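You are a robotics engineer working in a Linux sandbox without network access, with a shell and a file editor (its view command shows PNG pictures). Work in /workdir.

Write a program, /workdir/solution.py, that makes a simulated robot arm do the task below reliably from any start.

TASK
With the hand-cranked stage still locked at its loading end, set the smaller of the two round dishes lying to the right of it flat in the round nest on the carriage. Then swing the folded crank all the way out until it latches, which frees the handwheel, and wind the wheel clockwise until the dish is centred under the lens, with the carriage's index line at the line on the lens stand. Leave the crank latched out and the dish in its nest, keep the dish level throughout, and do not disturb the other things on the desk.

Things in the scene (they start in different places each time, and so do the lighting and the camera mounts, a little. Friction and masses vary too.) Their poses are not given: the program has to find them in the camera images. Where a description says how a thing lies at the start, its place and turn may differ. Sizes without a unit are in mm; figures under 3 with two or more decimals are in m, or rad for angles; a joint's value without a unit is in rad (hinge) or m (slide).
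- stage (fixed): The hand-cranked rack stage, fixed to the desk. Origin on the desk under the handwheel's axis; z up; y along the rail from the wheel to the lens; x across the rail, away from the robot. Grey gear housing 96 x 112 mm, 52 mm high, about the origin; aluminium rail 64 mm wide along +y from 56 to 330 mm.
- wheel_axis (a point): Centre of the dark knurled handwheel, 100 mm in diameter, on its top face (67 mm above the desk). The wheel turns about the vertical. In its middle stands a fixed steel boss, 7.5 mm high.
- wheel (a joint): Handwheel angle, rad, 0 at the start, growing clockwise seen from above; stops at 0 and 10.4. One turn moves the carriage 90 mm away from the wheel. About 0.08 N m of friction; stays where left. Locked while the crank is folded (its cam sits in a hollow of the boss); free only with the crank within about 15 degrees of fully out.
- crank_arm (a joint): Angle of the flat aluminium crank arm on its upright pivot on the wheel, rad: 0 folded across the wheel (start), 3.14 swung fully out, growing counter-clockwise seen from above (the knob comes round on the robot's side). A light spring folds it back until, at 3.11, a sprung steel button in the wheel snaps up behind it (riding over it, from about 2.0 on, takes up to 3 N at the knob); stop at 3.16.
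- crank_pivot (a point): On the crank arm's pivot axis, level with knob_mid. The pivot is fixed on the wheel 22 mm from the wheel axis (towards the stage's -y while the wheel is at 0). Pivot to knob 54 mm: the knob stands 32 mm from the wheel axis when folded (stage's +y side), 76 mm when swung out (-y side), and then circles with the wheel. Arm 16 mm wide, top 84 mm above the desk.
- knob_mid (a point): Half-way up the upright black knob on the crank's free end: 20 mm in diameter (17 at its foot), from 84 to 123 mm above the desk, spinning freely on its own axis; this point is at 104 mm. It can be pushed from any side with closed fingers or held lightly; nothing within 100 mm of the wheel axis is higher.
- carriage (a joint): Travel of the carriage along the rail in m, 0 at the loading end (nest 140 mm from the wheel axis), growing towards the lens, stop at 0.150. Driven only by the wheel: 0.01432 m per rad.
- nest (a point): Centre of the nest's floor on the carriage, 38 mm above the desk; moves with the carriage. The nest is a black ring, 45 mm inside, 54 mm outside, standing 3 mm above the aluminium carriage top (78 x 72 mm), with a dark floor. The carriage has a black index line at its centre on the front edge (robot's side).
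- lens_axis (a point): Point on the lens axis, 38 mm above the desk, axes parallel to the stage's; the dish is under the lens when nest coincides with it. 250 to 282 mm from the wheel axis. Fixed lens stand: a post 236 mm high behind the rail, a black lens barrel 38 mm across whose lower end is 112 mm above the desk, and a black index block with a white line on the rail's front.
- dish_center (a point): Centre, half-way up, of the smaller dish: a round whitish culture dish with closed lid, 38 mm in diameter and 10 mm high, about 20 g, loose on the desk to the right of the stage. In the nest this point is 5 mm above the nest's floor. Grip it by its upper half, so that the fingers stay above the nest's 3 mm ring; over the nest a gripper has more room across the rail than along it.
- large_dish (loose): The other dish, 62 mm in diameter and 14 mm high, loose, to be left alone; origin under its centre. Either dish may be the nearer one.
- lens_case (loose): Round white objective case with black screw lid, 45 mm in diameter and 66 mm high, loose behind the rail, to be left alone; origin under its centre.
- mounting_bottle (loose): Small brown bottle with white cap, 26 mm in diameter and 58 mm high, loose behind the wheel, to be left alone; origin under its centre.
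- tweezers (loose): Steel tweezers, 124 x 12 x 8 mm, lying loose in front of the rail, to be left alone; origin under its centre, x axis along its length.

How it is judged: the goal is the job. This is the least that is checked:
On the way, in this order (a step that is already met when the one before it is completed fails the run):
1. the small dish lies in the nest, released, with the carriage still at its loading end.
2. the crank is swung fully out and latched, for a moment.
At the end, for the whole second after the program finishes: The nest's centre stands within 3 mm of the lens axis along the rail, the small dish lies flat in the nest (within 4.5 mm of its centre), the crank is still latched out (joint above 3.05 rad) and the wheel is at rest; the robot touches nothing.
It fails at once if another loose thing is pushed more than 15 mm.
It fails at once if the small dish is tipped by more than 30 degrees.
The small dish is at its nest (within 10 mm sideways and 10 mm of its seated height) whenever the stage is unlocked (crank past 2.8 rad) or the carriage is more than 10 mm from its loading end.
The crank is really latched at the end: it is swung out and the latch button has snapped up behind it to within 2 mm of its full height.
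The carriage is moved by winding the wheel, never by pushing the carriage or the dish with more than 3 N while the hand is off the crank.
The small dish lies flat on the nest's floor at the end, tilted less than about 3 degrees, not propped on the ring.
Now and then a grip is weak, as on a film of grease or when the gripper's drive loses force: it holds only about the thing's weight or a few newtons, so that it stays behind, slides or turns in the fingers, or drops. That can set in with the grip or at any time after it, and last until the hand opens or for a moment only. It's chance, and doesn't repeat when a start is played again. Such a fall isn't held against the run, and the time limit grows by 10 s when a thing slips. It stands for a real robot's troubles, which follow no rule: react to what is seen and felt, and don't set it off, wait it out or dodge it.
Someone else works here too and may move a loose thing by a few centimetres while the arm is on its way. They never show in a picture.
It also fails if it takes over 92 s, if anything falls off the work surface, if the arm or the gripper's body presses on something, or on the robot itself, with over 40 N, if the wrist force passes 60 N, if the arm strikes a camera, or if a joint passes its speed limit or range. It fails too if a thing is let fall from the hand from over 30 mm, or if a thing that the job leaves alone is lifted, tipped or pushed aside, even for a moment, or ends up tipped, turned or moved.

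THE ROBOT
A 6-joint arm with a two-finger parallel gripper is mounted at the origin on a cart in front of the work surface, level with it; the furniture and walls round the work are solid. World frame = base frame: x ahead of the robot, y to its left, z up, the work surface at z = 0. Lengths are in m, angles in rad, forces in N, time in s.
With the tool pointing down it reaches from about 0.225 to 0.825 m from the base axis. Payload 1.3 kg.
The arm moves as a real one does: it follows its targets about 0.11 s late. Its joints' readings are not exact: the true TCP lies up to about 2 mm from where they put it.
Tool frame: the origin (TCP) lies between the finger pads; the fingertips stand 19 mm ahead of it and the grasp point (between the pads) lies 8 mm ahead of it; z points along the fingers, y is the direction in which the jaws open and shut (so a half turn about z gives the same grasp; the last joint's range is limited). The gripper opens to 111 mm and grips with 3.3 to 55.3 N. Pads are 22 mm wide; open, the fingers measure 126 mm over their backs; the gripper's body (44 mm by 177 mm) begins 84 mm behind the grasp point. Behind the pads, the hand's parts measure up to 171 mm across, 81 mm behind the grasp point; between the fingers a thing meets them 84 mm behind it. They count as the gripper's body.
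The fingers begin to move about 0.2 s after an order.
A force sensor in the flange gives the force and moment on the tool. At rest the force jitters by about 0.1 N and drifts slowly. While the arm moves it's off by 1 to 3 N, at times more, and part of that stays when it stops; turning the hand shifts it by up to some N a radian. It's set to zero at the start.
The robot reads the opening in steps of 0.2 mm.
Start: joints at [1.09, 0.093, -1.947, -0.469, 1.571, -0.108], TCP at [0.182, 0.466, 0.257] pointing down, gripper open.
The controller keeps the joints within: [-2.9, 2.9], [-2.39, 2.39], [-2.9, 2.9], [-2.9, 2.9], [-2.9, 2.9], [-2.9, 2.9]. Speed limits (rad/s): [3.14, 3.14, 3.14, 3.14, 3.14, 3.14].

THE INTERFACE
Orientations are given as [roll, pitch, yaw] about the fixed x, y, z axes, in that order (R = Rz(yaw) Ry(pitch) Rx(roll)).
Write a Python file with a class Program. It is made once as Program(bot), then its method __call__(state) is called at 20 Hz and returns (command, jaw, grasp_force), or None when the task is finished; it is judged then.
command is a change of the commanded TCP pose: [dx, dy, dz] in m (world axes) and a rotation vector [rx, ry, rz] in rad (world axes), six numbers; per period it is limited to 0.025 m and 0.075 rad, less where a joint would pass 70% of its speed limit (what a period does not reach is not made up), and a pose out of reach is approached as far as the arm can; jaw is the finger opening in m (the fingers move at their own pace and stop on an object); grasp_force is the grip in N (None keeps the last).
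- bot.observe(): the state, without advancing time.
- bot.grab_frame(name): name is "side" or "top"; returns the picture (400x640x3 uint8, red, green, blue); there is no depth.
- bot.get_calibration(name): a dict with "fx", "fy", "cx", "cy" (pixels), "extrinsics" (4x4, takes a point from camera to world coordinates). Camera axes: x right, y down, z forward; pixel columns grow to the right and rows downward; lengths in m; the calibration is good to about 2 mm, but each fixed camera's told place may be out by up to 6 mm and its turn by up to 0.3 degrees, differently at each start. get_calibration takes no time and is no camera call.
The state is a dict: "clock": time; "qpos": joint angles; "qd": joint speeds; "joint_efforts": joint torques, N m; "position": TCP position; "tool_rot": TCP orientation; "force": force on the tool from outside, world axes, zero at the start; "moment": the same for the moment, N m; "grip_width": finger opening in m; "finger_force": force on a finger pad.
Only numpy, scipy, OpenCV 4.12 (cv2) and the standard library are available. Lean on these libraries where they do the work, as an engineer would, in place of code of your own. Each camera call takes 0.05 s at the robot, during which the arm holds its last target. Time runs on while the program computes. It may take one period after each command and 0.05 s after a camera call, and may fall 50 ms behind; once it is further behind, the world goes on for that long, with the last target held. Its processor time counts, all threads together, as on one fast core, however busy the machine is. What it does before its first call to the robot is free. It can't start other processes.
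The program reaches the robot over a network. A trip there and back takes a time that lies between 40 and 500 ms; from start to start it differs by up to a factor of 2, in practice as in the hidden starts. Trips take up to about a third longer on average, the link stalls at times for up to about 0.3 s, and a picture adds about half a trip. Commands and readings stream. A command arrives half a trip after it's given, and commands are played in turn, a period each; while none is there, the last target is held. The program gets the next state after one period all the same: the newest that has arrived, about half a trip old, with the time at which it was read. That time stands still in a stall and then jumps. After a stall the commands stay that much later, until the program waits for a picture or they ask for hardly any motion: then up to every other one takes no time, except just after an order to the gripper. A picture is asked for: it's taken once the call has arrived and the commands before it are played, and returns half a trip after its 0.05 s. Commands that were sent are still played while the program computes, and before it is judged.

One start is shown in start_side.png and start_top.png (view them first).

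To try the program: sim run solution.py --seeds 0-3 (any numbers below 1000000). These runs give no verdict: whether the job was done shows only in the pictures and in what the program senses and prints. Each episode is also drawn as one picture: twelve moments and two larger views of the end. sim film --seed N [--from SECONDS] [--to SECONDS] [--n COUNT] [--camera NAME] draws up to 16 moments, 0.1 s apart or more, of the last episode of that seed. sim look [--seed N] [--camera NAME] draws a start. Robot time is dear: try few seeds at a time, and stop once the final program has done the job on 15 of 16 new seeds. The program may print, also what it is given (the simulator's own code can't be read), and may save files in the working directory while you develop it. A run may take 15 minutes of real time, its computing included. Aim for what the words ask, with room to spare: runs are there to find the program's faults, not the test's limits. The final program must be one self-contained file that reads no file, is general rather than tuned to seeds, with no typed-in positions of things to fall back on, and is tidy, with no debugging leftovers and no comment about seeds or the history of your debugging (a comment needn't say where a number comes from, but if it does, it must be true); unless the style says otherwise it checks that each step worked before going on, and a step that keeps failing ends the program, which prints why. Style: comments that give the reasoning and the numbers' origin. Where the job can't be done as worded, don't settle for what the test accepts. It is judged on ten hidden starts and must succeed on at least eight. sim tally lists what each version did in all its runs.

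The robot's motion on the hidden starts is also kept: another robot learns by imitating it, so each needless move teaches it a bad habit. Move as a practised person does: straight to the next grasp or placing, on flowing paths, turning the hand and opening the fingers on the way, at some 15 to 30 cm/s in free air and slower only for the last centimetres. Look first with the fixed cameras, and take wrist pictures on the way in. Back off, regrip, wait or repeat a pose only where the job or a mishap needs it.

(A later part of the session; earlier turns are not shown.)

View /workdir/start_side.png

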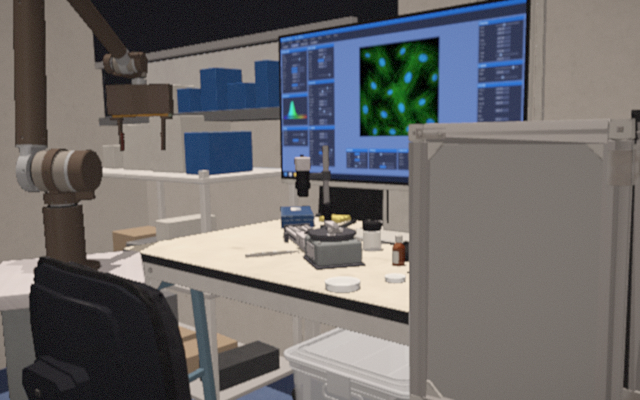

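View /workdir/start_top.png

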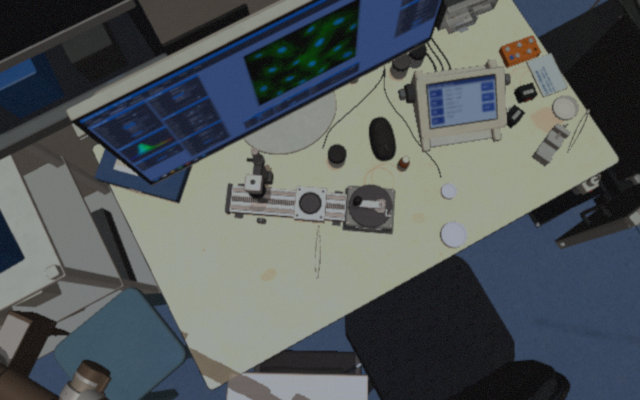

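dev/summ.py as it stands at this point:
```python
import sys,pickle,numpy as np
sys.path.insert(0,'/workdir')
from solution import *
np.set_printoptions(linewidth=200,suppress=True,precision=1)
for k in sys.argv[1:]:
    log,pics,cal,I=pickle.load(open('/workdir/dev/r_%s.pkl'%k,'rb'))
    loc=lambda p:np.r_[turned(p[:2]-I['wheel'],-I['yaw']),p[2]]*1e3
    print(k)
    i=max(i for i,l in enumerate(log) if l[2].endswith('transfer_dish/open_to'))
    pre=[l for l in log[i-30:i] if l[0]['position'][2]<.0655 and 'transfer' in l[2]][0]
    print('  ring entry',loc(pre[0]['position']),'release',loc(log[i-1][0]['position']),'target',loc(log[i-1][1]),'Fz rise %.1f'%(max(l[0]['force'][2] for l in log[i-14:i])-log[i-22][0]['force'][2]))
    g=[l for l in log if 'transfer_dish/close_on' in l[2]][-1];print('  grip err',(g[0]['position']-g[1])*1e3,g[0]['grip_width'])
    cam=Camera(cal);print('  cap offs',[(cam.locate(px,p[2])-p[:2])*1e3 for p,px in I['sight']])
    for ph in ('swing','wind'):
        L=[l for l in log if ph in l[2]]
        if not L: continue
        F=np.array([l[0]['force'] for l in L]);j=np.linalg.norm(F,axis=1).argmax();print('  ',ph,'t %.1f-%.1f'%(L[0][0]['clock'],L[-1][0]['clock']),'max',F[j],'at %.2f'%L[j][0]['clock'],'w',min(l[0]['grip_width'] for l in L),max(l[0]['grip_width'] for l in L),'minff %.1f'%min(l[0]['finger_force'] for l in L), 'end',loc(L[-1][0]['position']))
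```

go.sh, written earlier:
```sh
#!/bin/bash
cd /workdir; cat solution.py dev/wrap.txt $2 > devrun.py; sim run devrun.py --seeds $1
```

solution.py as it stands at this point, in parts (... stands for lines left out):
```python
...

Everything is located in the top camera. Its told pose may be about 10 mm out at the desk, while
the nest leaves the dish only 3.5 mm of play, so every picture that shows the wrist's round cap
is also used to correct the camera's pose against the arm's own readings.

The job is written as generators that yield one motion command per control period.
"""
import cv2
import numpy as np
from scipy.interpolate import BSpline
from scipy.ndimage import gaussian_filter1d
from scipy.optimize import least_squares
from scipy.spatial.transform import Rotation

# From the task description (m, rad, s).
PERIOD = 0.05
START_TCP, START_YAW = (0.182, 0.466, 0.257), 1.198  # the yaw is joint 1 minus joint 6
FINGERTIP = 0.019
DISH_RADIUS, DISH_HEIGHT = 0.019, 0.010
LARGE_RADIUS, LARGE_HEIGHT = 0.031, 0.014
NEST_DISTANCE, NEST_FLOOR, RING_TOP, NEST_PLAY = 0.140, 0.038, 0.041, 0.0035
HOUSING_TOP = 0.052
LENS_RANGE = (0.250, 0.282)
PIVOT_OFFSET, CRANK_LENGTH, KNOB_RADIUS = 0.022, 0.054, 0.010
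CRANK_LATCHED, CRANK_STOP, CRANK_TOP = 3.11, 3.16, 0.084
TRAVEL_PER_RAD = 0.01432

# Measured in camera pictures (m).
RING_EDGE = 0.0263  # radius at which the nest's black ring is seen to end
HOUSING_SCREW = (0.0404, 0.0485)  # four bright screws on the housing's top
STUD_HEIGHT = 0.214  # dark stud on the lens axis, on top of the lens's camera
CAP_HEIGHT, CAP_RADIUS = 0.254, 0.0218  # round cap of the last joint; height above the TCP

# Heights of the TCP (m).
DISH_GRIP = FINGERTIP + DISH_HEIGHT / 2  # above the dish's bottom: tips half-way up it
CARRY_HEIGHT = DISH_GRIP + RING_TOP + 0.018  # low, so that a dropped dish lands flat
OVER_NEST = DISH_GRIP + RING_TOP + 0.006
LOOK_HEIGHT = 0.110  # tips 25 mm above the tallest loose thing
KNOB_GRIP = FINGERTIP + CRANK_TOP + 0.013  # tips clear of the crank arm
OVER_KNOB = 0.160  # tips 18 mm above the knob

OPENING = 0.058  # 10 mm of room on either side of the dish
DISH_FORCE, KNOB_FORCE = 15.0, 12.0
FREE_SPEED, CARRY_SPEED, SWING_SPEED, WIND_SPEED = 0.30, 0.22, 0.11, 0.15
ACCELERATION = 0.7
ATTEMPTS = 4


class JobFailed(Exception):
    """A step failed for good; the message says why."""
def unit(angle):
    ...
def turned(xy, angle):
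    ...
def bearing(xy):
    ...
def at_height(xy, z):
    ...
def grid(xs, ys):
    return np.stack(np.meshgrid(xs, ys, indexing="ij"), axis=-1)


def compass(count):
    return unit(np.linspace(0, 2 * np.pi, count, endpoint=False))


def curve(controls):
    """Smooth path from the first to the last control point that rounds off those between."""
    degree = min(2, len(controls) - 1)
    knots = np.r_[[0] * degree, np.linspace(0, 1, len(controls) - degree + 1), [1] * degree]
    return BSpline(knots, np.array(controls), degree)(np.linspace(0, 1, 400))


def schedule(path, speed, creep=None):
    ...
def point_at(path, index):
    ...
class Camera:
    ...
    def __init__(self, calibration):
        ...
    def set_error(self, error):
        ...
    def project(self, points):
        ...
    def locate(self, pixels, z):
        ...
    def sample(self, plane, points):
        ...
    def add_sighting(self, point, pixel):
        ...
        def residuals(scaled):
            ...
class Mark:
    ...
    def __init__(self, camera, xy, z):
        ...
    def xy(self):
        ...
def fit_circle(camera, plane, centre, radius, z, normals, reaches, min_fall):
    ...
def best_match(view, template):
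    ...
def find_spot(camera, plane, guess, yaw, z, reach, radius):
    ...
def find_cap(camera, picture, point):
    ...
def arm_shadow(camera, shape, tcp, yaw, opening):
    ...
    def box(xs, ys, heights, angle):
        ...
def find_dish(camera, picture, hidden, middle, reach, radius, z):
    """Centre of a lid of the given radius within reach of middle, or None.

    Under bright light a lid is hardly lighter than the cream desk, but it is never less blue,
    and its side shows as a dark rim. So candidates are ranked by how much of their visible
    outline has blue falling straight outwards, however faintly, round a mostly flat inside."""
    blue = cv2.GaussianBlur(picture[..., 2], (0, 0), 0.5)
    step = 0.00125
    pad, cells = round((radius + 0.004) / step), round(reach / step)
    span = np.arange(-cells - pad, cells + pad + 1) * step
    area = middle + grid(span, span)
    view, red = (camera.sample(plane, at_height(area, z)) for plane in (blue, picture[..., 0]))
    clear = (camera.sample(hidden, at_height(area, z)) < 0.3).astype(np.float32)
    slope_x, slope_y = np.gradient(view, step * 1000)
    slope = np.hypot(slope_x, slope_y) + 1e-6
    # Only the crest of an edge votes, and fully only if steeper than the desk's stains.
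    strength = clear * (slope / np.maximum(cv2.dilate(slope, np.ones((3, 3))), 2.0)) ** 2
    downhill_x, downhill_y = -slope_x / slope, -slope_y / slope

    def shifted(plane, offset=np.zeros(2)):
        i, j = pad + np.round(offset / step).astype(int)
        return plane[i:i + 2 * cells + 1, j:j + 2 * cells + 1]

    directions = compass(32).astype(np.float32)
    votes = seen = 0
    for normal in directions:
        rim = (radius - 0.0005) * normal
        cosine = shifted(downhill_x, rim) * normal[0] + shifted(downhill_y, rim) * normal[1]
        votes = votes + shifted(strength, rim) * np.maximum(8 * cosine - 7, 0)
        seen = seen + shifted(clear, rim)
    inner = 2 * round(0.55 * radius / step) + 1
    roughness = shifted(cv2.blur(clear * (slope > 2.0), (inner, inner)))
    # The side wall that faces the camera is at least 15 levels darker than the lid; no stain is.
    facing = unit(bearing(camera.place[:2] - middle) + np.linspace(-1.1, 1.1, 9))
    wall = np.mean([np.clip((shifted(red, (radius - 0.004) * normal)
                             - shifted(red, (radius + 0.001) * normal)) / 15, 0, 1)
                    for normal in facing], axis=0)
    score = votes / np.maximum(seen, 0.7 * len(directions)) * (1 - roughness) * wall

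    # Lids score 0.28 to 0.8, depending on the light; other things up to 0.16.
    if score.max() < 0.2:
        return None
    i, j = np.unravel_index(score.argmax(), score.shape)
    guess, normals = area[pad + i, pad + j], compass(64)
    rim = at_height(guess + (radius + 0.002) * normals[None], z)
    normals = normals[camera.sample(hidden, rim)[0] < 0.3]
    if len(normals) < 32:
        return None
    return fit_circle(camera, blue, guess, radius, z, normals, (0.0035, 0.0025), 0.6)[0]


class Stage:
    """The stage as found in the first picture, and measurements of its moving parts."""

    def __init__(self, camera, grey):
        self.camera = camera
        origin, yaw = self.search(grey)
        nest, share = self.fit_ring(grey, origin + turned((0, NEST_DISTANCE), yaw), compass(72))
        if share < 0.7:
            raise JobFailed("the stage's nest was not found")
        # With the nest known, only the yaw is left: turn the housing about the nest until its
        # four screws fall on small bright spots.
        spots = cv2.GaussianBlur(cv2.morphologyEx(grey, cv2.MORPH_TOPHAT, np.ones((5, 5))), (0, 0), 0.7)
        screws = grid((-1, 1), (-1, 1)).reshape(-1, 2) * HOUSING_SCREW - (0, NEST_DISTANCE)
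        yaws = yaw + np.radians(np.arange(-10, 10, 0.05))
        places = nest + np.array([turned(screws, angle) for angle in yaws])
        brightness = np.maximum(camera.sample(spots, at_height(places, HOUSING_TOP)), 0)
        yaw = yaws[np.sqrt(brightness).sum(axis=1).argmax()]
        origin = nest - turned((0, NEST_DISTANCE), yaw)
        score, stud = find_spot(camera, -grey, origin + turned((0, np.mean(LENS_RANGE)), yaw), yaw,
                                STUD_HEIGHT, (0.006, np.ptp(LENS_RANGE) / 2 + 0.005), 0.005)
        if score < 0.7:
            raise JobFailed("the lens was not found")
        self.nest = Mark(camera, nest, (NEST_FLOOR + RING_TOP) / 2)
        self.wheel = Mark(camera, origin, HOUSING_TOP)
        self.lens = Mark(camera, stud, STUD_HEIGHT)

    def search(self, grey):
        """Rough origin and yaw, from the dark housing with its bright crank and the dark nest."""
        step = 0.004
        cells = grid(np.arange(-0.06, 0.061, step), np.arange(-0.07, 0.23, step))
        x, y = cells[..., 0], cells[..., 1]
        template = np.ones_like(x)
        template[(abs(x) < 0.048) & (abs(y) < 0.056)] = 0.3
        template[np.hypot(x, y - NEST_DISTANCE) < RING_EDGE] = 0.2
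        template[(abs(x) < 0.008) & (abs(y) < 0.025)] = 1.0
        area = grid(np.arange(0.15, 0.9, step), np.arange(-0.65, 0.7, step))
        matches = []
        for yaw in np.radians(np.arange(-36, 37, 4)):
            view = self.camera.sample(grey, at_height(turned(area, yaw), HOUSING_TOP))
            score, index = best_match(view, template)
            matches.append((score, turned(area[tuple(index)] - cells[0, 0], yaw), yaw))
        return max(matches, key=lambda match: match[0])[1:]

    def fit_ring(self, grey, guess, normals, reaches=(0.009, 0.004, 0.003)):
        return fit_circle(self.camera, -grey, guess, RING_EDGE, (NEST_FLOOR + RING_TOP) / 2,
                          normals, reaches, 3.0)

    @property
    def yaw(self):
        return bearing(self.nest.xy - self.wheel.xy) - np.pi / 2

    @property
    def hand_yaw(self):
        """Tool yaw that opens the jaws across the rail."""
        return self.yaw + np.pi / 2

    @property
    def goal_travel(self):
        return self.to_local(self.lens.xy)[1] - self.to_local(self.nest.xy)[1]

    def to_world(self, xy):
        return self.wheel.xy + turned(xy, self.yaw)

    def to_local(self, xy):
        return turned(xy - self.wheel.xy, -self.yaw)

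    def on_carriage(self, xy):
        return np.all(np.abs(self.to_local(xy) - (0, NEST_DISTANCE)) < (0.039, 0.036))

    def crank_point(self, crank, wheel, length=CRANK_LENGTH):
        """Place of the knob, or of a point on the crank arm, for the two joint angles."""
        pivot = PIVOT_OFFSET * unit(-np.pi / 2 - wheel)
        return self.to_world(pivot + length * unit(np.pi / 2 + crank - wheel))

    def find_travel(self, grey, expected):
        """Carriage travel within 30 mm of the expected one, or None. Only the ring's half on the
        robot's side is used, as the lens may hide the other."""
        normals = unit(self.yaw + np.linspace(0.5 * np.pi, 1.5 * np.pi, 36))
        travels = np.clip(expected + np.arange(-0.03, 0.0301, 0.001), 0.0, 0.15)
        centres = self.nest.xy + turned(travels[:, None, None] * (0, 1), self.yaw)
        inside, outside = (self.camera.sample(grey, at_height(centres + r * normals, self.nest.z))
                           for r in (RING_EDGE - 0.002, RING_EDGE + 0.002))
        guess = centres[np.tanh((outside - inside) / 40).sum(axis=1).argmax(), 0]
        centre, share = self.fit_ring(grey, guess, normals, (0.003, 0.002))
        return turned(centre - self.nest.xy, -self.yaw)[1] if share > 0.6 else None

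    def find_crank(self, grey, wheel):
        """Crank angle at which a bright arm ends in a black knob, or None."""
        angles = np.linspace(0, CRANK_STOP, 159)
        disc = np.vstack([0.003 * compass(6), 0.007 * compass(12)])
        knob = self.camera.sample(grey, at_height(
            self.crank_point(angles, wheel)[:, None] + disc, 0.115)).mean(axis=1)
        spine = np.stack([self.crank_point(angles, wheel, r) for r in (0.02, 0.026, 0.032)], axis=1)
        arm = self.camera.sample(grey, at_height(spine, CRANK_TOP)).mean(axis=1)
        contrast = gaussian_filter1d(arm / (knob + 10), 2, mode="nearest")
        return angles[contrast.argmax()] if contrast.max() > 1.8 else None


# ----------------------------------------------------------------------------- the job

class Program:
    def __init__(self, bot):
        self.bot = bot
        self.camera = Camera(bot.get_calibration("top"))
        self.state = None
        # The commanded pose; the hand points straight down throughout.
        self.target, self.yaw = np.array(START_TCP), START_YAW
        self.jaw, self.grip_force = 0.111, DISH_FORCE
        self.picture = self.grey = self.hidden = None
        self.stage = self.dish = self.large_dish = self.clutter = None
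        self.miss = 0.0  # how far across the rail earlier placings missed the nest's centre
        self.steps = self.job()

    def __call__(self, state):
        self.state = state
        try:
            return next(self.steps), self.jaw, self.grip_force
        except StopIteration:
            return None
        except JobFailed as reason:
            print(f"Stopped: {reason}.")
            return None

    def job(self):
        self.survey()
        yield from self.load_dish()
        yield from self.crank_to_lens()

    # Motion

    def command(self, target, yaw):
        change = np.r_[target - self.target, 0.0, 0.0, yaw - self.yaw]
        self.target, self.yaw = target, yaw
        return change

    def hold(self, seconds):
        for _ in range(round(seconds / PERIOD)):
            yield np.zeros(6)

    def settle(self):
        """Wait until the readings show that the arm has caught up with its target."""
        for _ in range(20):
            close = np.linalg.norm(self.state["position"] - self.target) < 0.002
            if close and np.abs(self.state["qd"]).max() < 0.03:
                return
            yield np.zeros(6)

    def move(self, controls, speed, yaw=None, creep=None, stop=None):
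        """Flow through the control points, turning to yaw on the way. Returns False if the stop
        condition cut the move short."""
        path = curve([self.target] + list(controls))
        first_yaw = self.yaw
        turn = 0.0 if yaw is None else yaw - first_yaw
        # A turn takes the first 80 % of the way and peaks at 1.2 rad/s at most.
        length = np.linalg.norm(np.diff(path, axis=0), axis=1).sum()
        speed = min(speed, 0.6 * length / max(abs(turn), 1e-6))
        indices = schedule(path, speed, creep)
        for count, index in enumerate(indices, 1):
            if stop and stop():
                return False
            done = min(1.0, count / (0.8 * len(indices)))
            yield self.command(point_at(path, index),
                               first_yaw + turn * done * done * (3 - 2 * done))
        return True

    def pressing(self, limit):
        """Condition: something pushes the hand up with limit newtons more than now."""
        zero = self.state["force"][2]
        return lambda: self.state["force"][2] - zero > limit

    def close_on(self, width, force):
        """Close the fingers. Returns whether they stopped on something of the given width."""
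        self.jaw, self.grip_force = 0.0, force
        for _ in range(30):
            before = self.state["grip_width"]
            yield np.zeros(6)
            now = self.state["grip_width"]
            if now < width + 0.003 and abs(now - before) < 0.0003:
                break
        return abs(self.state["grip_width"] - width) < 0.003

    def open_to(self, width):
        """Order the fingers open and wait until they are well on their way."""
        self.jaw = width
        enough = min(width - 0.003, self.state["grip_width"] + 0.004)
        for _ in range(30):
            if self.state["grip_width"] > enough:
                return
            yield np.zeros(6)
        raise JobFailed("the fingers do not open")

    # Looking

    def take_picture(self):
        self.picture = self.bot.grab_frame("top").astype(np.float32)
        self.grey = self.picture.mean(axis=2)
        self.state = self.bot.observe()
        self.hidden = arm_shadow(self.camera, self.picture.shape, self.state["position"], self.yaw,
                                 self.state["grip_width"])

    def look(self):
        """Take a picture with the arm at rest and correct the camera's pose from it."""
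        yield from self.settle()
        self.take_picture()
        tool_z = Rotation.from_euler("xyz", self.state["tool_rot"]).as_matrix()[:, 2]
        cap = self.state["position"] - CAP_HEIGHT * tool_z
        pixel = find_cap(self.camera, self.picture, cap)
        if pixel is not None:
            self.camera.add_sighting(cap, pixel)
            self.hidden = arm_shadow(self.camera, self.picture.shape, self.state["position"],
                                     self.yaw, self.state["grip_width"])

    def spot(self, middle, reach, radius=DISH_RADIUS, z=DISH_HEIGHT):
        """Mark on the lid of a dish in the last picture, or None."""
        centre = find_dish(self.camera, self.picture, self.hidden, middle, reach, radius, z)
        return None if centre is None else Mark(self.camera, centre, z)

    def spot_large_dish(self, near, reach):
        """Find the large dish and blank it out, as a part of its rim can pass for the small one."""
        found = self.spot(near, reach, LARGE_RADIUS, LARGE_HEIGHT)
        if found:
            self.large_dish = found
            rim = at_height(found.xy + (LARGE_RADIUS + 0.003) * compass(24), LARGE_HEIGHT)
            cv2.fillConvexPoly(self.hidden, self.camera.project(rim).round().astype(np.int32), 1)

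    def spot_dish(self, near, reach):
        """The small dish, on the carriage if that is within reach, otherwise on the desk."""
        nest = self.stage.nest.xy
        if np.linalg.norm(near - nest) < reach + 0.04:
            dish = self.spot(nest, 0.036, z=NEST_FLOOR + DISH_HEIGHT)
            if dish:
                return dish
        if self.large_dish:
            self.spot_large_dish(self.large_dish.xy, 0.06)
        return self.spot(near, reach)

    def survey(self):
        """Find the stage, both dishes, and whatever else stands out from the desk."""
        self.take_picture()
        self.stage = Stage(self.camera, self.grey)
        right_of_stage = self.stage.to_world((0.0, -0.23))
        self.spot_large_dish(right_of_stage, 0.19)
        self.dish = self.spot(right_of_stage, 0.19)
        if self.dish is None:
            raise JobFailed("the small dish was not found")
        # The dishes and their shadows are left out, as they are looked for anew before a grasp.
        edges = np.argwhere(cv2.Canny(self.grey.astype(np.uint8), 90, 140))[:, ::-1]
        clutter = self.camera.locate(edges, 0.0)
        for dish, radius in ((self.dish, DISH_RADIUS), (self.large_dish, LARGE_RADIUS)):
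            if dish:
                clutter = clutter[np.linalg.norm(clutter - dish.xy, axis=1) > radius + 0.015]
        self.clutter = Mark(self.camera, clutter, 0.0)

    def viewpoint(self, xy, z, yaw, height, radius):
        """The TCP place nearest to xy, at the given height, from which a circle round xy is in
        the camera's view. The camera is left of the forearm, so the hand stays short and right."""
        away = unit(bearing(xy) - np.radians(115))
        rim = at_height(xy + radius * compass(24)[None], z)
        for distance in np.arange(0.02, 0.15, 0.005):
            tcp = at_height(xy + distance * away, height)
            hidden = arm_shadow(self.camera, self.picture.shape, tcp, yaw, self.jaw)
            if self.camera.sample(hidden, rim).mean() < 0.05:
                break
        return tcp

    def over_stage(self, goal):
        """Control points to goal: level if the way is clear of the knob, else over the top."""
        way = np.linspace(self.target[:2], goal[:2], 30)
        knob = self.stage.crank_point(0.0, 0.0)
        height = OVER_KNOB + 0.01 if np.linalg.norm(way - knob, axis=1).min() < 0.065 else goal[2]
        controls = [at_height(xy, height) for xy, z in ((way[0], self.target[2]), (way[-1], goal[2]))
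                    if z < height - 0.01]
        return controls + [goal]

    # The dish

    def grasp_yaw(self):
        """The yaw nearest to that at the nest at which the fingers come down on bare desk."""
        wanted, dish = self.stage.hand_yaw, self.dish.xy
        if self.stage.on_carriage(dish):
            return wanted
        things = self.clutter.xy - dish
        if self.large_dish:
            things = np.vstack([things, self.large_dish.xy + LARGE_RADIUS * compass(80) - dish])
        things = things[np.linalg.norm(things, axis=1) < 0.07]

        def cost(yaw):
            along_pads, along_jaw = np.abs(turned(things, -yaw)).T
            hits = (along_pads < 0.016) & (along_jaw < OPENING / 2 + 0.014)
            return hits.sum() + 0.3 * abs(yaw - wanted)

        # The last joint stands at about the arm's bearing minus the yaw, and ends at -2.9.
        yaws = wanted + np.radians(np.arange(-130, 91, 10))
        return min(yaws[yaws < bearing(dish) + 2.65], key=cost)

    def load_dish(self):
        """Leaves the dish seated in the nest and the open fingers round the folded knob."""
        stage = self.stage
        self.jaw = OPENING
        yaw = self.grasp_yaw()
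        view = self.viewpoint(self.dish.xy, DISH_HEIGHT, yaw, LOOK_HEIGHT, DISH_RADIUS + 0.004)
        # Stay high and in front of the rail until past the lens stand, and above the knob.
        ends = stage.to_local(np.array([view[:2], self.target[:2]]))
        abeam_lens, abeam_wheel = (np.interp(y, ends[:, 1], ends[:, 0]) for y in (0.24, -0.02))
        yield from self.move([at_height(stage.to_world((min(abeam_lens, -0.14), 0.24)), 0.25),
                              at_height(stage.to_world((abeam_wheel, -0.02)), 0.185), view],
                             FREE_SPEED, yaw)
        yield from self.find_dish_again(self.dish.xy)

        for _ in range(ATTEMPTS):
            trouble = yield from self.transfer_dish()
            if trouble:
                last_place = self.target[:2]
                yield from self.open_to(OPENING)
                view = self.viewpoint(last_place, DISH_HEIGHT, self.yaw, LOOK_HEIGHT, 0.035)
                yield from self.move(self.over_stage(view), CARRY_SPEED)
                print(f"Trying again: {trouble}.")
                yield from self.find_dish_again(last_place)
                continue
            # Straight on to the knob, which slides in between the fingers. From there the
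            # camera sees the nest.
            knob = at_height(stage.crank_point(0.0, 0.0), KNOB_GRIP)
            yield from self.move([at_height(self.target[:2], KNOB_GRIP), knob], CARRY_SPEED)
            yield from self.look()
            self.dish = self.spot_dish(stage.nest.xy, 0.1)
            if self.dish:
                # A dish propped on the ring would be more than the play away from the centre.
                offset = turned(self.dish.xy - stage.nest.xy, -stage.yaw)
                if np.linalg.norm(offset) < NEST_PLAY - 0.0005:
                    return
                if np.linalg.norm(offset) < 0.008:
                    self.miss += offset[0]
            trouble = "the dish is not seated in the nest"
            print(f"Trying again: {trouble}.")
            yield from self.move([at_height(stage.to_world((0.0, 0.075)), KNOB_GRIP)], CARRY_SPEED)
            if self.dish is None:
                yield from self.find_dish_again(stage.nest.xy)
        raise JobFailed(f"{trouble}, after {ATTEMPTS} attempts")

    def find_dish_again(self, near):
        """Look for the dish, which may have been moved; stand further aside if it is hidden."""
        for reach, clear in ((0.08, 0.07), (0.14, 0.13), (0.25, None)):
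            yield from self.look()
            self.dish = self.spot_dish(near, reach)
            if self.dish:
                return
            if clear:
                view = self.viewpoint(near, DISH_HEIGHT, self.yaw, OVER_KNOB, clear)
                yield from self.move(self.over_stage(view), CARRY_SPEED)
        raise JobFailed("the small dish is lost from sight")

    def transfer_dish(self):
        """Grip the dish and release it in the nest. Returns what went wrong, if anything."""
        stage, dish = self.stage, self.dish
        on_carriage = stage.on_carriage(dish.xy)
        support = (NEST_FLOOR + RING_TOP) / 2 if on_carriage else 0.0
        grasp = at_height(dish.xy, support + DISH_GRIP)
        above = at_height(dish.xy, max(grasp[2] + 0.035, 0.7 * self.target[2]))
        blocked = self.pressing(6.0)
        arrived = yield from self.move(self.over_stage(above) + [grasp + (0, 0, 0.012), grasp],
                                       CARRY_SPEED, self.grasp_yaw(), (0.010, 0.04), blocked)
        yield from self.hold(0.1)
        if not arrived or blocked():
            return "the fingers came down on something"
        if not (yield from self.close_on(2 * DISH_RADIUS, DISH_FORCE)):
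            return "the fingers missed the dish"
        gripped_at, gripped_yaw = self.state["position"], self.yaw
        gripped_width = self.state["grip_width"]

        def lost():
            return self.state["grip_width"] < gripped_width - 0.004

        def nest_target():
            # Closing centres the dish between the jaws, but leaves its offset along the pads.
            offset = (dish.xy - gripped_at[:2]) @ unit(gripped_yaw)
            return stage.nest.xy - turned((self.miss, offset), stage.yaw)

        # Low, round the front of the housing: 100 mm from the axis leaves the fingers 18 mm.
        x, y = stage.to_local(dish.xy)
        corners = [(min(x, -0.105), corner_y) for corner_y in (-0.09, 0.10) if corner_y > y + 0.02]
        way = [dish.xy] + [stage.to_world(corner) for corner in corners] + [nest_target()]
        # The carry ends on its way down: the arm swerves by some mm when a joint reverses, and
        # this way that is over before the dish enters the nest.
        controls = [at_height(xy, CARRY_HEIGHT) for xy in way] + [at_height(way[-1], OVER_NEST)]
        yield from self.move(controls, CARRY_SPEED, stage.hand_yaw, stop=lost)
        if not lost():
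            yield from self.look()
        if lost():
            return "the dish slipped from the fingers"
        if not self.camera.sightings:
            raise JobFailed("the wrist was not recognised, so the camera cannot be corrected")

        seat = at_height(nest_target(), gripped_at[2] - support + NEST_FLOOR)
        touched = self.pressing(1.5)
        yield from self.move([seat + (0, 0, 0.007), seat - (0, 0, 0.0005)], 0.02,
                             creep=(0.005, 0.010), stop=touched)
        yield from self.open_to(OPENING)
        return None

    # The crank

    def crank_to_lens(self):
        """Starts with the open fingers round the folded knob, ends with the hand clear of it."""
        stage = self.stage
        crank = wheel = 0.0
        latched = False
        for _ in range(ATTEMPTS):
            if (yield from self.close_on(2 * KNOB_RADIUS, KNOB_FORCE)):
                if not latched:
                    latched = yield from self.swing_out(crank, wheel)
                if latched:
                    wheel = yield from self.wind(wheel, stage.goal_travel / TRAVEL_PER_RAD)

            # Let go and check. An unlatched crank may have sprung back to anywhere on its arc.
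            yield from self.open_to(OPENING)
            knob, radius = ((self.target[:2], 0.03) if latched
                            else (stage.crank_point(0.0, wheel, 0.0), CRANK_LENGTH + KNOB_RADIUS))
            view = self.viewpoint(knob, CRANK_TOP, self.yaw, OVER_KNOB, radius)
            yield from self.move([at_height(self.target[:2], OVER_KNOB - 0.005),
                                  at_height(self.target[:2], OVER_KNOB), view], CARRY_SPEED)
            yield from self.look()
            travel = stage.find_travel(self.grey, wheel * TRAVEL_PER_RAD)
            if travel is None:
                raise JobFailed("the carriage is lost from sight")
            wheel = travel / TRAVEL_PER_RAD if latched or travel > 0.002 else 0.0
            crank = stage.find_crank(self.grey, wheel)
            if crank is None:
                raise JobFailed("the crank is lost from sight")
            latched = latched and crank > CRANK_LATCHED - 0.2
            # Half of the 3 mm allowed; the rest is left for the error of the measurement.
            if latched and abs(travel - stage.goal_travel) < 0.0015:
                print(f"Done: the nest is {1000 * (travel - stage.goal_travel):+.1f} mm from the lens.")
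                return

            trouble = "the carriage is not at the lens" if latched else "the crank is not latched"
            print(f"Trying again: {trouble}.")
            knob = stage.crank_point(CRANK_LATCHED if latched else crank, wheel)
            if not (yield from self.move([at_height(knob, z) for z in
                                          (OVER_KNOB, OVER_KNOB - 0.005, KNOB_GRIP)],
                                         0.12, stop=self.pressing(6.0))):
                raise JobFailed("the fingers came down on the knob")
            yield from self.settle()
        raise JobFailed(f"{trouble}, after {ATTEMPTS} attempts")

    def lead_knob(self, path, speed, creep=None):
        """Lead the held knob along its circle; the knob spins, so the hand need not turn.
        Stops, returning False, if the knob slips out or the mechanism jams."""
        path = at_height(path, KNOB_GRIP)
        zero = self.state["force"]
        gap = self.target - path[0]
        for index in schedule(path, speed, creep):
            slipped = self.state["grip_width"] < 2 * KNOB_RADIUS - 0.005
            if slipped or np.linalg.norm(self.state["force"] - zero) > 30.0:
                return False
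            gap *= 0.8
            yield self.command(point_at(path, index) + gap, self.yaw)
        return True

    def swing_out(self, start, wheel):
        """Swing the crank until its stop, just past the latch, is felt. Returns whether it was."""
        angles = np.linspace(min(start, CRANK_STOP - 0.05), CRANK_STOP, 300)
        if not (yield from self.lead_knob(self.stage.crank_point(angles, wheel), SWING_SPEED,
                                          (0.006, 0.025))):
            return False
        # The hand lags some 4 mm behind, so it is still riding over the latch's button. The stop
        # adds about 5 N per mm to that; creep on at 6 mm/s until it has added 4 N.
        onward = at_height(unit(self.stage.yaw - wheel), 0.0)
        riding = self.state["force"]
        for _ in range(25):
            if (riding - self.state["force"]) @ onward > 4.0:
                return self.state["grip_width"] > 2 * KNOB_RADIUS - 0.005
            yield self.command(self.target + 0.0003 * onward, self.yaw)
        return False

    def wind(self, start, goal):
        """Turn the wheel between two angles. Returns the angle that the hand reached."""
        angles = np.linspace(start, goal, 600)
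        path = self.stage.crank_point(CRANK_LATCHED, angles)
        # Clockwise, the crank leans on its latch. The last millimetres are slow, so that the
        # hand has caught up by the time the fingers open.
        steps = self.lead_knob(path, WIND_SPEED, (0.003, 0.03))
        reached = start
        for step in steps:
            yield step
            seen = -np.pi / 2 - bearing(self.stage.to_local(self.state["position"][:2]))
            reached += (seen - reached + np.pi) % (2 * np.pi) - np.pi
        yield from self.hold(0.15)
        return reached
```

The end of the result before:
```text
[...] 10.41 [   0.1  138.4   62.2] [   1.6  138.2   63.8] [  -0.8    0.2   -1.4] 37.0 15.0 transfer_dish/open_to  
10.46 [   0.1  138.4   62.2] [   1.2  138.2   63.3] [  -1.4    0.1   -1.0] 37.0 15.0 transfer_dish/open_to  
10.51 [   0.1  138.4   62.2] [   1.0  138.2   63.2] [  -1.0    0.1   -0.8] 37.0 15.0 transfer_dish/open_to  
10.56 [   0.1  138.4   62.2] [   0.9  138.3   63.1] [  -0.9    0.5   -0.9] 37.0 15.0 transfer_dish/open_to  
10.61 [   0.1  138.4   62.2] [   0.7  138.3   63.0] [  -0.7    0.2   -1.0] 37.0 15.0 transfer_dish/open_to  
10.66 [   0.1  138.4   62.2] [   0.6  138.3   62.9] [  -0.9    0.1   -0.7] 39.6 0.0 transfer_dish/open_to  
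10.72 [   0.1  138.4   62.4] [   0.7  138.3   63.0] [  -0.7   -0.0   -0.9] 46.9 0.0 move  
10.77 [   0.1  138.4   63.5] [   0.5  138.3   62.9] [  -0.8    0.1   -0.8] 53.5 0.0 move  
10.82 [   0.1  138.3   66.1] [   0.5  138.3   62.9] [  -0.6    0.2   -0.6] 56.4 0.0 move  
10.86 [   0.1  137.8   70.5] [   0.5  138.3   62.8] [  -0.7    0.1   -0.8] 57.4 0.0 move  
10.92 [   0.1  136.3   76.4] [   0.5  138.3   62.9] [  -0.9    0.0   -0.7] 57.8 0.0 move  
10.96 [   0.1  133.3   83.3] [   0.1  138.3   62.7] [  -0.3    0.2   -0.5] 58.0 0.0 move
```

```bash
cd /workdir; cat >> dev/summ.py <<'E'
    P=np.array([loc(l[0]['position'])[:2] for l in log if 'wind' in l[2]])
    f=least_squares(lambda p:np.hypot(*(P-p[:2]).T)-p[2],[0,0,76.]);print('   circle',f.x.round(2),'rms %.2f'%f.fun.std())
E
python3 dev/summ.py 26253760 26233715 24864003 26383953 26453681 | grep circle
cat > dev/t8.py <<'E'
import sys,pickle
sys.path.insert(0,'/workdir')
from solution import *
rows=[]
for k in sys.argv[1:]:
    log,pics,cal,I=pickle.load(open('/workdir/dev/r_%s.pkl'%k,'rb'));cam=Camera(cal)
    for p,px in I['sight'][:3]: cam.add_sighting(p,px)
    def crop(im,c,z,r,n): sp=np.linspace(r,-r,n);return cam.sample(im,at_height(c+turned(grid(sp,sp),I['yaw']),z))
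    a=crop(pics[3][0],I['nest'],.044,.04,360)
    d=[l for l in log if 'transfer_dish/close_on' in l[2]][0][1][:2]
    b=crop(pics[1][0],d,.01,.1,360);c=crop(pics[-1][0],I['wheel']+turned((0,I['goal']+.14),I['yaw']),.04,.07,360)
    rows.append(np.vstack([b,a,c]))
cv2.imwrite('/workdir/dev/a.png',np.hstack(rows)[...,::-1])
E
python3 dev/t8.py 26253760 26233715 24864003 26383953 26453681
```

View /workdir/dev/a.png

```text
   circle [-0.3 -0.2 76. ] rms 0.13
   circle [-0.5 -0.5 75.9] rms 0.19
   circle [ 0.1 -0.1 76. ] rms 0.14
   circle [-0.  -1.1 76. ] rms 0.15
   circle [-0.6 -0.8 75.9] rms 0.15
```

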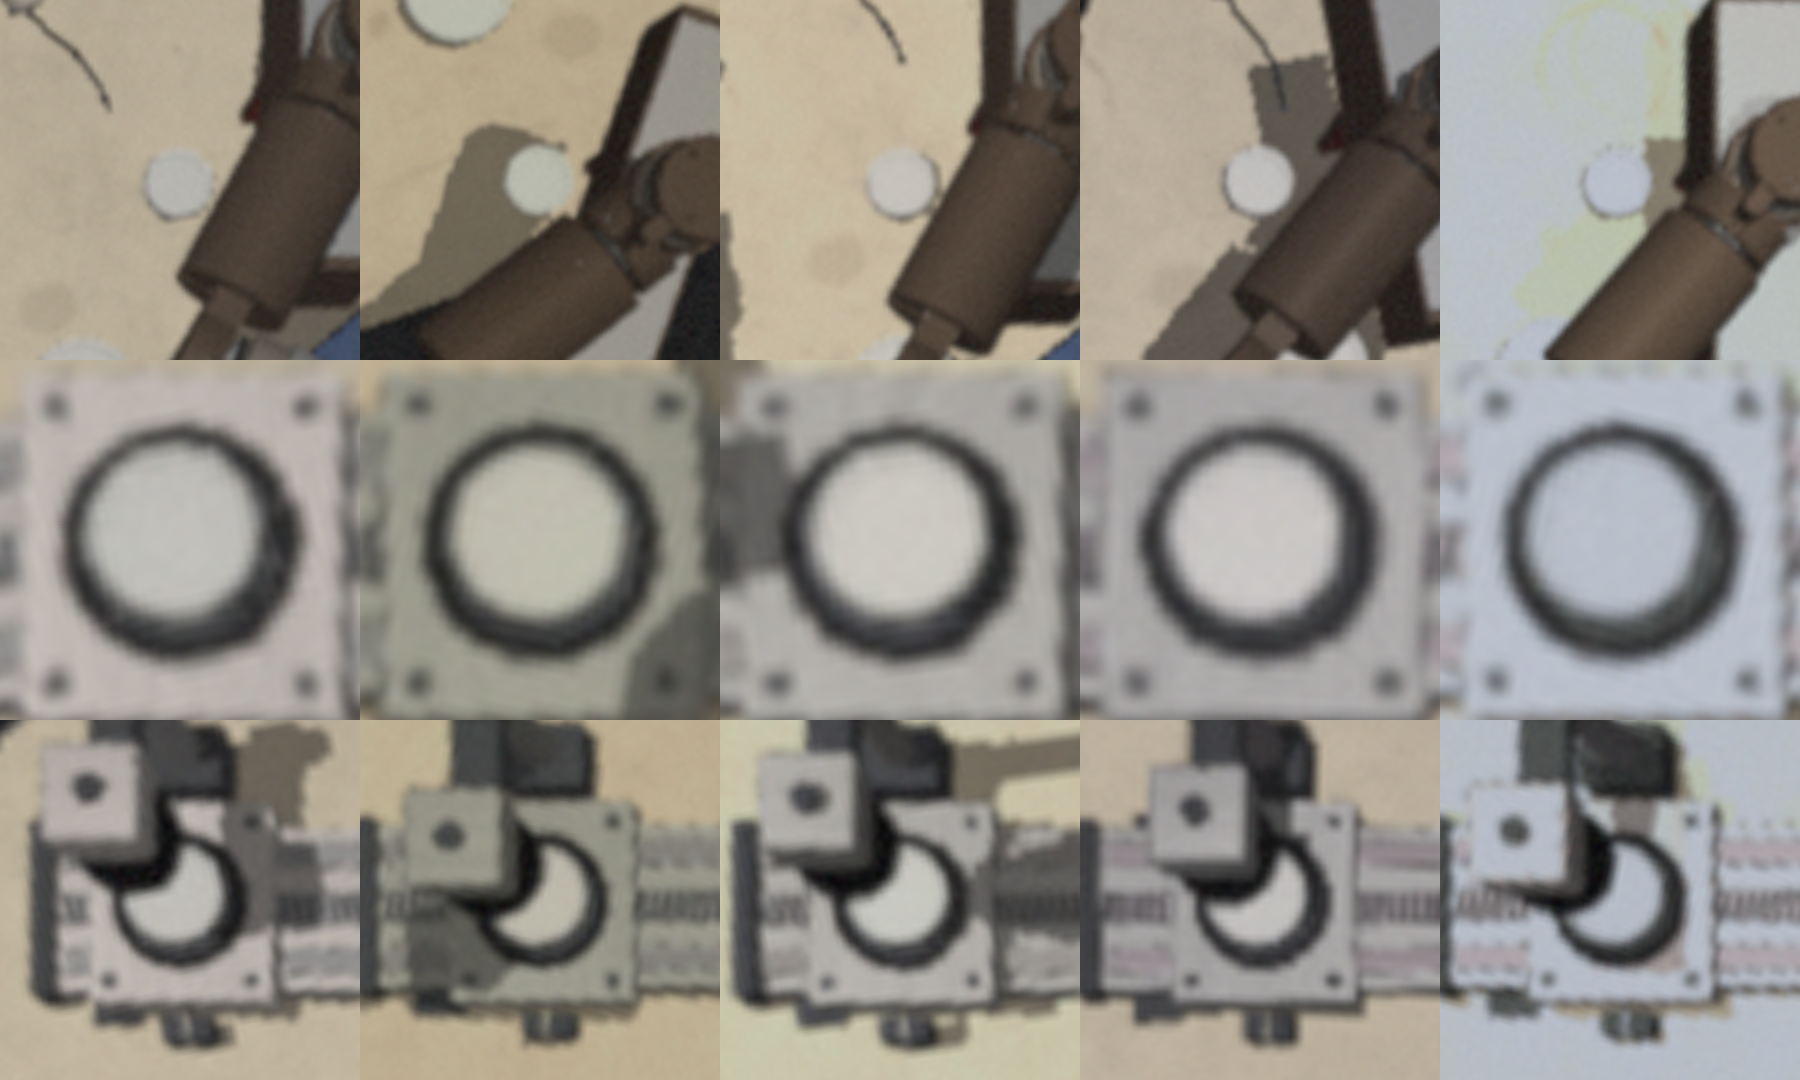

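```bash
cd /workdir; python3 - <<'E'
s=open('solution.py').read()
def rep(a,b):
    global s
    assert s.count(a)==1,(s.count(a),a); s=s.replace(a,b)
rep("STUD_HEIGHT = 0.214","STUD_HEIGHT = 0.212")
rep("0.30, 0.22, 0.11, 0.15","0.30, 0.22, 0.11, 0.13")
rep('''            before = self.state["grip_width"]
            yield np.zeros(6)
            now = self.state["grip_width"]
            if now < width + 0.003 and abs(now - before) < 0.0003:
                break
''','''            before = self.state
            yield np.zeros(6)
            fresh = self.state["clock"] > before["clock"] + PERIOD / 2
            still = abs(self.state["grip_width"] - before["grip_width"]) < 0.0003
            if fresh and still and self.state["grip_width"] < width + 0.003:
                break
''')
a=s.index('    def over_stage(');b=s.index('    # The dish\n')
s=s[:a]+'''    def stand_aside(self, xy, z, radius):
        """Rise above everything near and move to where a circle round xy is in view."""
        view = self.viewpoint(xy, z, self.yaw, OVER_KNOB, radius)
        rise = [at_height(self.target[:2], height) for height in (OVER_KNOB - 0.005, OVER_KNOB)
                if height > self.target[2] + 0.004]
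        yield from self.move(rise + [view], CARRY_SPEED, min(self.yaw, yaw_limit(view)))

'''+s[b:]
rep('''def curve(controls):''','''def yaw_limit(xy):
    """Largest tool yaw at xy. The last joint stands at joint 1 minus the yaw and ends at -2.9;
    joint 1 is up to 0.15 rad short of the hand's bearing."""
    return bearing(xy) + 2.65


def curve(controls):''')
a=s.index('        def cost(yaw):');b=s.index('    def load_dish(')
s=s[:a]+'''        def cost(yaw):
            along_pads, along_jaw = np.abs(turned(things, -yaw)).T
            hits = (along_pads < 0.016) & (along_jaw < OPENING / 2 + 0.014)
            # At the desk the hand's body (44 x 177 mm) is lower than the top of the knob.
            knob = np.abs(turned(self.stage.crank_point(0.0, 0.0) - dish, -yaw))
            return hits.sum() + 1000 * np.all(knob < (0.045, 0.11)) + 0.3 * abs(yaw - wanted)

        yaws = wanted + np.radians(np.arange(-130, 91, 10))
        return min(yaws[yaws < yaw_limit(dish)], key=cost)

'''+s[b:]
a=s.index('        for _ in range(ATTEMPTS):\n            trouble = yield from self.transfer_dish()');b=s.index('    def find_dish_again(')
s=s[:a]+'''        for attempt in range(1, ATTEMPTS + 1):
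            trouble = yield from self.transfer_dish()
            last_place = self.target[:2]
            yield from self.open_to(OPENING)
            if trouble:
                self.dish = None
            else:
                # Straight on to the knob, which slides in between the open fingers. From there
                # the camera sees the nest.
                knob = at_height(stage.crank_point(0.0, 0.0), KNOB_GRIP)
                yield from self.move([at_height(last_place, KNOB_GRIP), knob], CARRY_SPEED)
                yield from self.look()
                if self.dish_is_seated():
                    return
                trouble = "the dish is not seated in the nest"
            if attempt == ATTEMPTS:
                raise JobFailed(f"{trouble}, after {ATTEMPTS} attempts")
            print(f"Trying again: {trouble}.")
            if self.dish is None:
                yield from self.stand_aside(last_place, DISH_HEIGHT, 0.04)
                yield from self.find_dish_again(last_place)

    def dish_is_seated(self):
        """A dish propped on the ring would be further from the nest's centre than its play."""
        self.dish = self.spot_on_carriage()
        if self.dish is None:
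            return False
        offset = turned(self.dish.xy - self.stage.nest.xy, -self.stage.yaw)
        if np.linalg.norm(offset) < NEST_PLAY - 0.0005:
            return True
        # The jaws centre the dish across the rail, so a near miss that way would come again.
        if np.linalg.norm(offset) < 0.008:
            self.miss += offset[0]
        return False

'''+s[b:]
rep('''                view = self.viewpoint(near, DISH_HEIGHT, self.yaw, OVER_KNOB, clear)
                yield from self.move(self.over_stage(view), CARRY_SPEED)
''','''                yield from self.stand_aside(near, DISH_HEIGHT, clear)
''')
rep('''        nest = self.stage.nest.xy
        if np.linalg.norm(near - nest) < reach + 0.04:
            dish = self.spot(nest, 0.036, z=NEST_FLOOR + DISH_HEIGHT)
''','''        if np.linalg.norm(near - self.stage.nest.xy) < reach + 0.04:
            dish = self.spot_on_carriage()
''')
rep('''    def spot_dish(self''','''    def spot_on_carriage(self):
        return self.spot(self.stage.nest.xy, 0.034, z=NEST_FLOOR + DISH_HEIGHT)

    def spot_dish(self''')
rep('''        """Grip the dish and release it in the nest. Returns what went wrong, if anything."""''','''        """Grip the dish and set it down in the nest. Returns what went wrong, if anything."""''')
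a=s.index('        on_carriage = stage.on_carriage(dish.xy)');b=s.index('        if not arrived or blocked():')
s=s[:a]+'''        support = (NEST_FLOOR + RING_TOP) / 2 if stage.on_carriage(dish.xy) else 0.0
        grasp = at_height(dish.xy, support + DISH_GRIP)
        # Sink on the way, unless the way leads over the wheel.
        way = stage.to_local(np.linspace(self.target[:2], dish.xy, 20))
        shares = (1.0, 0.95) if np.linalg.norm(way, axis=1).min() < 0.10 else (0.7,)
        controls = [at_height(dish.xy, share * self.target[2]) for share in shares]
        blocked = self.pressing(6.0)
        arrived = yield from self.move(controls + [grasp + (0, 0, 0.012), grasp], REACH_SPEED,
                                       self.grasp_yaw(), (0.010, 0.04), blocked)
        yield from self.hold(0.15)
'''+s[b:]
rep("FREE_SPEED, CARRY_SPEED, SWING_SPEED, WIND_SPEED = 0.30, 0.22, 0.11, 0.13","FREE_SPEED, CARRY_SPEED, REACH_SPEED, SWING_SPEED, WIND_SPEED = 0.30, 0.22, 0.15, 0.11, 0.13")
rep('''        # Low, round the front of the housing: 100 mm from the axis leaves the fingers 18 mm.
        x, y = stage.to_local(dish.xy)
        corners = [(min(x, -0.105), corner_y) for corner_y in (-0.09, 0.10) if corner_y > y + 0.02]
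''','''        # Low and round the front of the housing, with the fingers some 20 mm from the wheel.
        x, y = stage.to_local(dish.xy)
        front = min(x, -0.105)
        corners = [(front, -0.09)] if y < -0.11 or (y < 0 and x > -0.08) else []
        corners += [(front, 0.10)] if y < 0.08 else []
''')
rep('''        # The carry ends on its way down: the arm swerves by some mm when a joint reverses, and
        # this way that is over before the dish enters the nest.
''','')
rep('''        yield from self.move([seat + (0, 0, 0.007), seat - (0, 0, 0.0005)], 0.02,
                             creep=(0.005, 0.010), stop=touched)
        yield from self.open_to(OPENING)
''','''        # Slowly, as the hand runs on for about 0.25 s after a touch is felt.
        yield from self.move([seat + (0, 0, 0.007), seat - (0, 0, 0.0005)], 0.012,
                             stop=lambda: touched() or lost())
''')
a=s.index('    # The crank\n')
s=s[:a]+'''    # The crank

    def crank_to_lens(self):
        """Starts with the open fingers round the folded knob, ends with the hand clear of it."""
        stage = self.stage
        crank = wheel = 0.0
        latched = False
        for attempt in range(1, ATTEMPTS + 1):
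            self.knob_shift, self.unloaded = np.zeros(2), self.state["force"]
            if (yield from self.close_on(2 * KNOB_RADIUS, KNOB_FORCE)):
                if not latched:
                    latched = yield from self.swing_out(crank, wheel)
                if latched:
                    wheel = yield from self.wind(wheel, stage.goal_travel / TRAVEL_PER_RAD)

            # Let go and check. An unlatched crank may have sprung back to anywhere on its arc.
            yield from self.open_to(OPENING)
            if latched:
                yield from self.stand_aside(stage.crank_point(np.pi, wheel), CRANK_TOP, 0.03)
            else:
                pivot = stage.crank_point(0.0, wheel, length=0.0)
                yield from self.stand_aside(pivot, CRANK_TOP, CRANK_LENGTH + 2 * KNOB_RADIUS)
            yield from self.look()
            travel = stage.find_travel(self.grey, wheel * TRAVEL_PER_RAD)
            if travel is None:
                raise JobFailed("the carriage is lost from sight")
            wheel = travel / TRAVEL_PER_RAD if latched or travel > 0.002 else 0.0
            crank = stage.find_crank(self.grey, wheel)
            if crank is None:
                raise JobFailed("the crank is lost from sight")
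            latched = latched and crank > CRANK_LATCHED - 0.2
            error = travel - stage.goal_travel
            # Half of the 3 mm allowed; the rest is left for the error of the measurement.
            if latched and abs(error) < 0.0015:
                if not stage.holds_dish(self.grey, travel):
                    raise JobFailed("the dish has left the nest")
                print(f"Done: the nest is {1000 * error:+.1f} mm from the lens axis.")
                return

            trouble = "the carriage is not at the lens" if latched else "the crank is not latched"
            if attempt == ATTEMPTS:
                raise JobFailed(f"{trouble}, after {ATTEMPTS} attempts")
            print(f"Trying again: {trouble}.")
            knob = stage.crank_point(CRANK_LATCHED if latched else crank, wheel)
            way = [at_height(knob, z) for z in (OVER_KNOB, OVER_KNOB - 0.005, KNOB_GRIP)]
            if not (yield from self.move(way, REACH_SPEED, stage.hand_yaw, (0.01, 0.05),
                                         self.pressing(8.0))):
                raise JobFailed("the fingers came down on the crank")
            yield from self.settle()

    def holds_knob(self):
        return self.state["grip_width"] > 2 * KNOB_RADIUS - 0.005

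    def lead_knob(self, arc, axis, speed, creep):
        """Lead the held knob along an arc about axis; the knob spins, so the hand need not turn.
        Stops, returning False, if the knob slips out or the mechanism jams."""
        radius = np.linalg.norm(arc[0] - axis)
        gap = self.target[:2] - self.knob_shift - arc[0]
        for index in schedule(arc, speed, creep):
            # 40 N: well above the peaks where the arm's joints reverse, well below the wrist's 60.
            if not self.holds_knob() or np.linalg.norm(self.state["force"] - self.unloaded) > 40:
                return False
            # The knob keeps the hand on the true circle, so the arc is drawn towards the readings,
            # within a second or two, before the arm builds up a load against it.
            spoke = self.state["position"][:2] - axis - self.knob_shift
            self.knob_shift = self.knob_shift + 0.06 * (1 - radius / np.linalg.norm(spoke)) * spoke
            gap = 0.8 * gap
            place = point_at(arc, index) + self.knob_shift + gap
            yield self.command(at_height(place, KNOB_GRIP), self.yaw)
        return True

    def swing_out(self, start, wheel):
        """Swing the crank until its stop, just past the latch, is felt. Returns whether it was."""
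        stage = self.stage
        arc = stage.crank_point(np.linspace(min(start, CRANK_LATCHED), CRANK_STOP, 300), wheel)
        pivot = stage.crank_point(0.0, wheel, length=0.0)
        if not (yield from self.lead_knob(arc, pivot, SWING_SPEED, (0.006, 0.025))):
            return False
        # The hand lags some 4 mm behind, so it is still riding over the latch's button, which
        # takes 3 N at most. Creep on at 6 mm/s until the stop has added 4 N to that.
        onward = at_height(unit(stage.yaw - wheel), 0.0)
        riding = self.state["force"]
        for _ in range(35):
            if not self.holds_knob():
                break
            if (riding - self.state["force"]) @ onward > 4.0:
                return True
            yield self.command(self.target + 0.0003 * onward, self.yaw)
        return False

    def wind(self, start, goal):
        """Turn the wheel between two angles. Returns the angle that the hand reached."""
        stage = self.stage
        # Wound clockwise, the crank leans on its latch. The last millimetres are slow, so that
        # the hand has caught up by the time the fingers open.
        arc = stage.crank_point(CRANK_LATCHED, np.linspace(start, goal, 600))
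        reached = start
        for step in chain(self.lead_knob(arc, stage.wheel.xy, WIND_SPEED, (0.003, 0.03)),
                          self.hold(0.2)):
            yield step
            if self.holds_knob():
                angle = -np.pi / 2 - bearing(stage.to_local(self.state["position"][:2]))
                reached += (angle - reached + np.pi) % (2 * np.pi) - np.pi
        return reached
'''
rep("import cv2\n","from itertools import chain\n\nimport cv2\n")
rep("        self.steps = self.job()","        self.knob_shift = self.unloaded = None  # the knob's circle and the force without load\n        self.steps = self.job()")
rep('''    def find_crank(''','''    def holds_dish(self, grey, travel):
        """Whether the part of the nest that the lens leaves in view is much lighter than its ring."""
        centre = self.nest.xy + turned((0, travel), self.yaw)
        front = unit(self.yaw + np.linspace(np.pi, 1.4 * np.pi, 8))[None]
        lid = self.camera.sample(grey, at_height(centre + 0.012 * front, NEST_FLOOR + DISH_HEIGHT))
        ring = self.camera.sample(grey, at_height(centre + 0.0245 * front, RING_TOP))
        return np.median(lid) > 1.5 * np.median(ring)

    def find_crank(''')
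open('solution.py','w').write(s)
w=open('dev/wrap.txt').read()
w=w.replace('''    def spot_dish(s,near,reach):''','''    def spot_on_carriage(s):
        d=super().spot_on_carriage()
        if d: print('  t=%.1f dish-nest (stage xy, mm)'%s.state['clock'],(turned(d.xy-s.stage.nest.xy,-s.stage.yaw)*1e3).round(1),'sightings',len(s.camera.sightings),'/',len(s.pics)-1)
        return d
    def spot_dish(s,near,reach):''').replace("elif d.z>.03: print(","elif d.z>.03: 0 and print(")
open('dev/wrap.txt','w').write(w)
E
cat > dev/fault1.txt <<'E'

_Q=Program
class Program(_Q):
    """stale first estimate (dish under the arm), misplacing by 6 mm, knob lost while winding"""
    def survey(s):
        super().survey(); s.dish=Mark(s.camera,s.dish.xy+(0.015,0.035),.01); s.miss=0.006; s.n=0
    def dish_is_seated(s):
        r=super().dish_is_seated(); print('  miss',s.miss); return r
    def __call__(s,st):
        r=super().__call__(st)
        if r and 'wind' in s.where():
            s.n+=1
            if 35<s.n<46: return r[0],0.05,r[2]
        return r
    def holds_knob(s): return super().holds_knob() and not 46<=s.n<=60
E
cat > dev/fault2.txt <<'E'

_Q=Program
class Program(_Q):
    """dish dropped in the carry, knob lost while swinging"""
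    n=m=0
    def __call__(s,st):
        r=super().__call__(st)
        if not r: return r
        w=s.where()
        if s.m or ('transfer_dish/move' in w and s.jaw==0 and s.stage.to_local(s.target[:2])[1]>-.03):
            s.m+=1
            if s.m<5: return r[0],0.045,r[2]
        if s.n or 'swing' in w:
            s.n+=1
            if 10<s.n<18: return r[0],0.05,r[2]
        return r
    def holds_knob(s): return super().holds_knob() and not 18<=s.n<=25
E
dev/go.sh 5 dev/fault1.txt;dev/go.sh 6 dev/fault2.txt
```

```text
seed 5: ran (43.67 s, 0.32 s of it while the program computed)
  peaks (forces smoothed over 0.04 s; joint_speed as a share of its limit): {'wrist_N': 13.99, 'joint_speed': 0.34}
  printed:
      t=4.5 dish not seen
      t=6.2 dish [ 0.542 -0.293] moved mm None cam corr [2.7 0.2]
      t=14.4 dish-nest (stage xy, mm) [-3.5 -0.1] sightings 4 / 4
      miss 0.0024903111474292045
    Trying again: the dish is not seated in the nest.
      t=21.0 dish-nest (stage xy, mm) [-0.1 -0.2] sightings 6 / 6
      miss 0.0024903111474292045
    Trying again: the carriage is not at the lens.
    Trying again: the carriage is not at the lens.
    Trying again: the carriage is not at the lens.
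    Stopped: the carriage is not at the lens, after 4 attempts.
      log 23893981
seed 5 drawn, picture: /workdir/pics/film_19_5.png
1 run
seed 6: ran (38.13 s, 0.29 s of it while the program computed)
  peaks (forces smoothed over 0.04 s; joint_speed as a share of its limit): {'wrist_N': 23.23, 'joint_speed': 0.33}
  printed:
      t=4.4 dish [ 0.589 -0.293] moved mm [-0.6 -0.1] cam corr [-1.7  2.6]
    Trying again: the dish slipped from the fingers.
      t=10.8 dish not seen
      t=11.8 dish not seen
      t=12.9 dish [ 0.408 -0.121] moved mm None cam corr [-1.5  2.9]
      t=20.4 dish-nest (stage xy, mm) [2.1 1. ] sightings 6 / 6
    Trying again: the crank is not latched.
    Done: the nest is -0.4 mm from the lens axis.
      log 24673990
seed 6 drawn, picture: /workdir/pics/film_20_6.png
1 run
```

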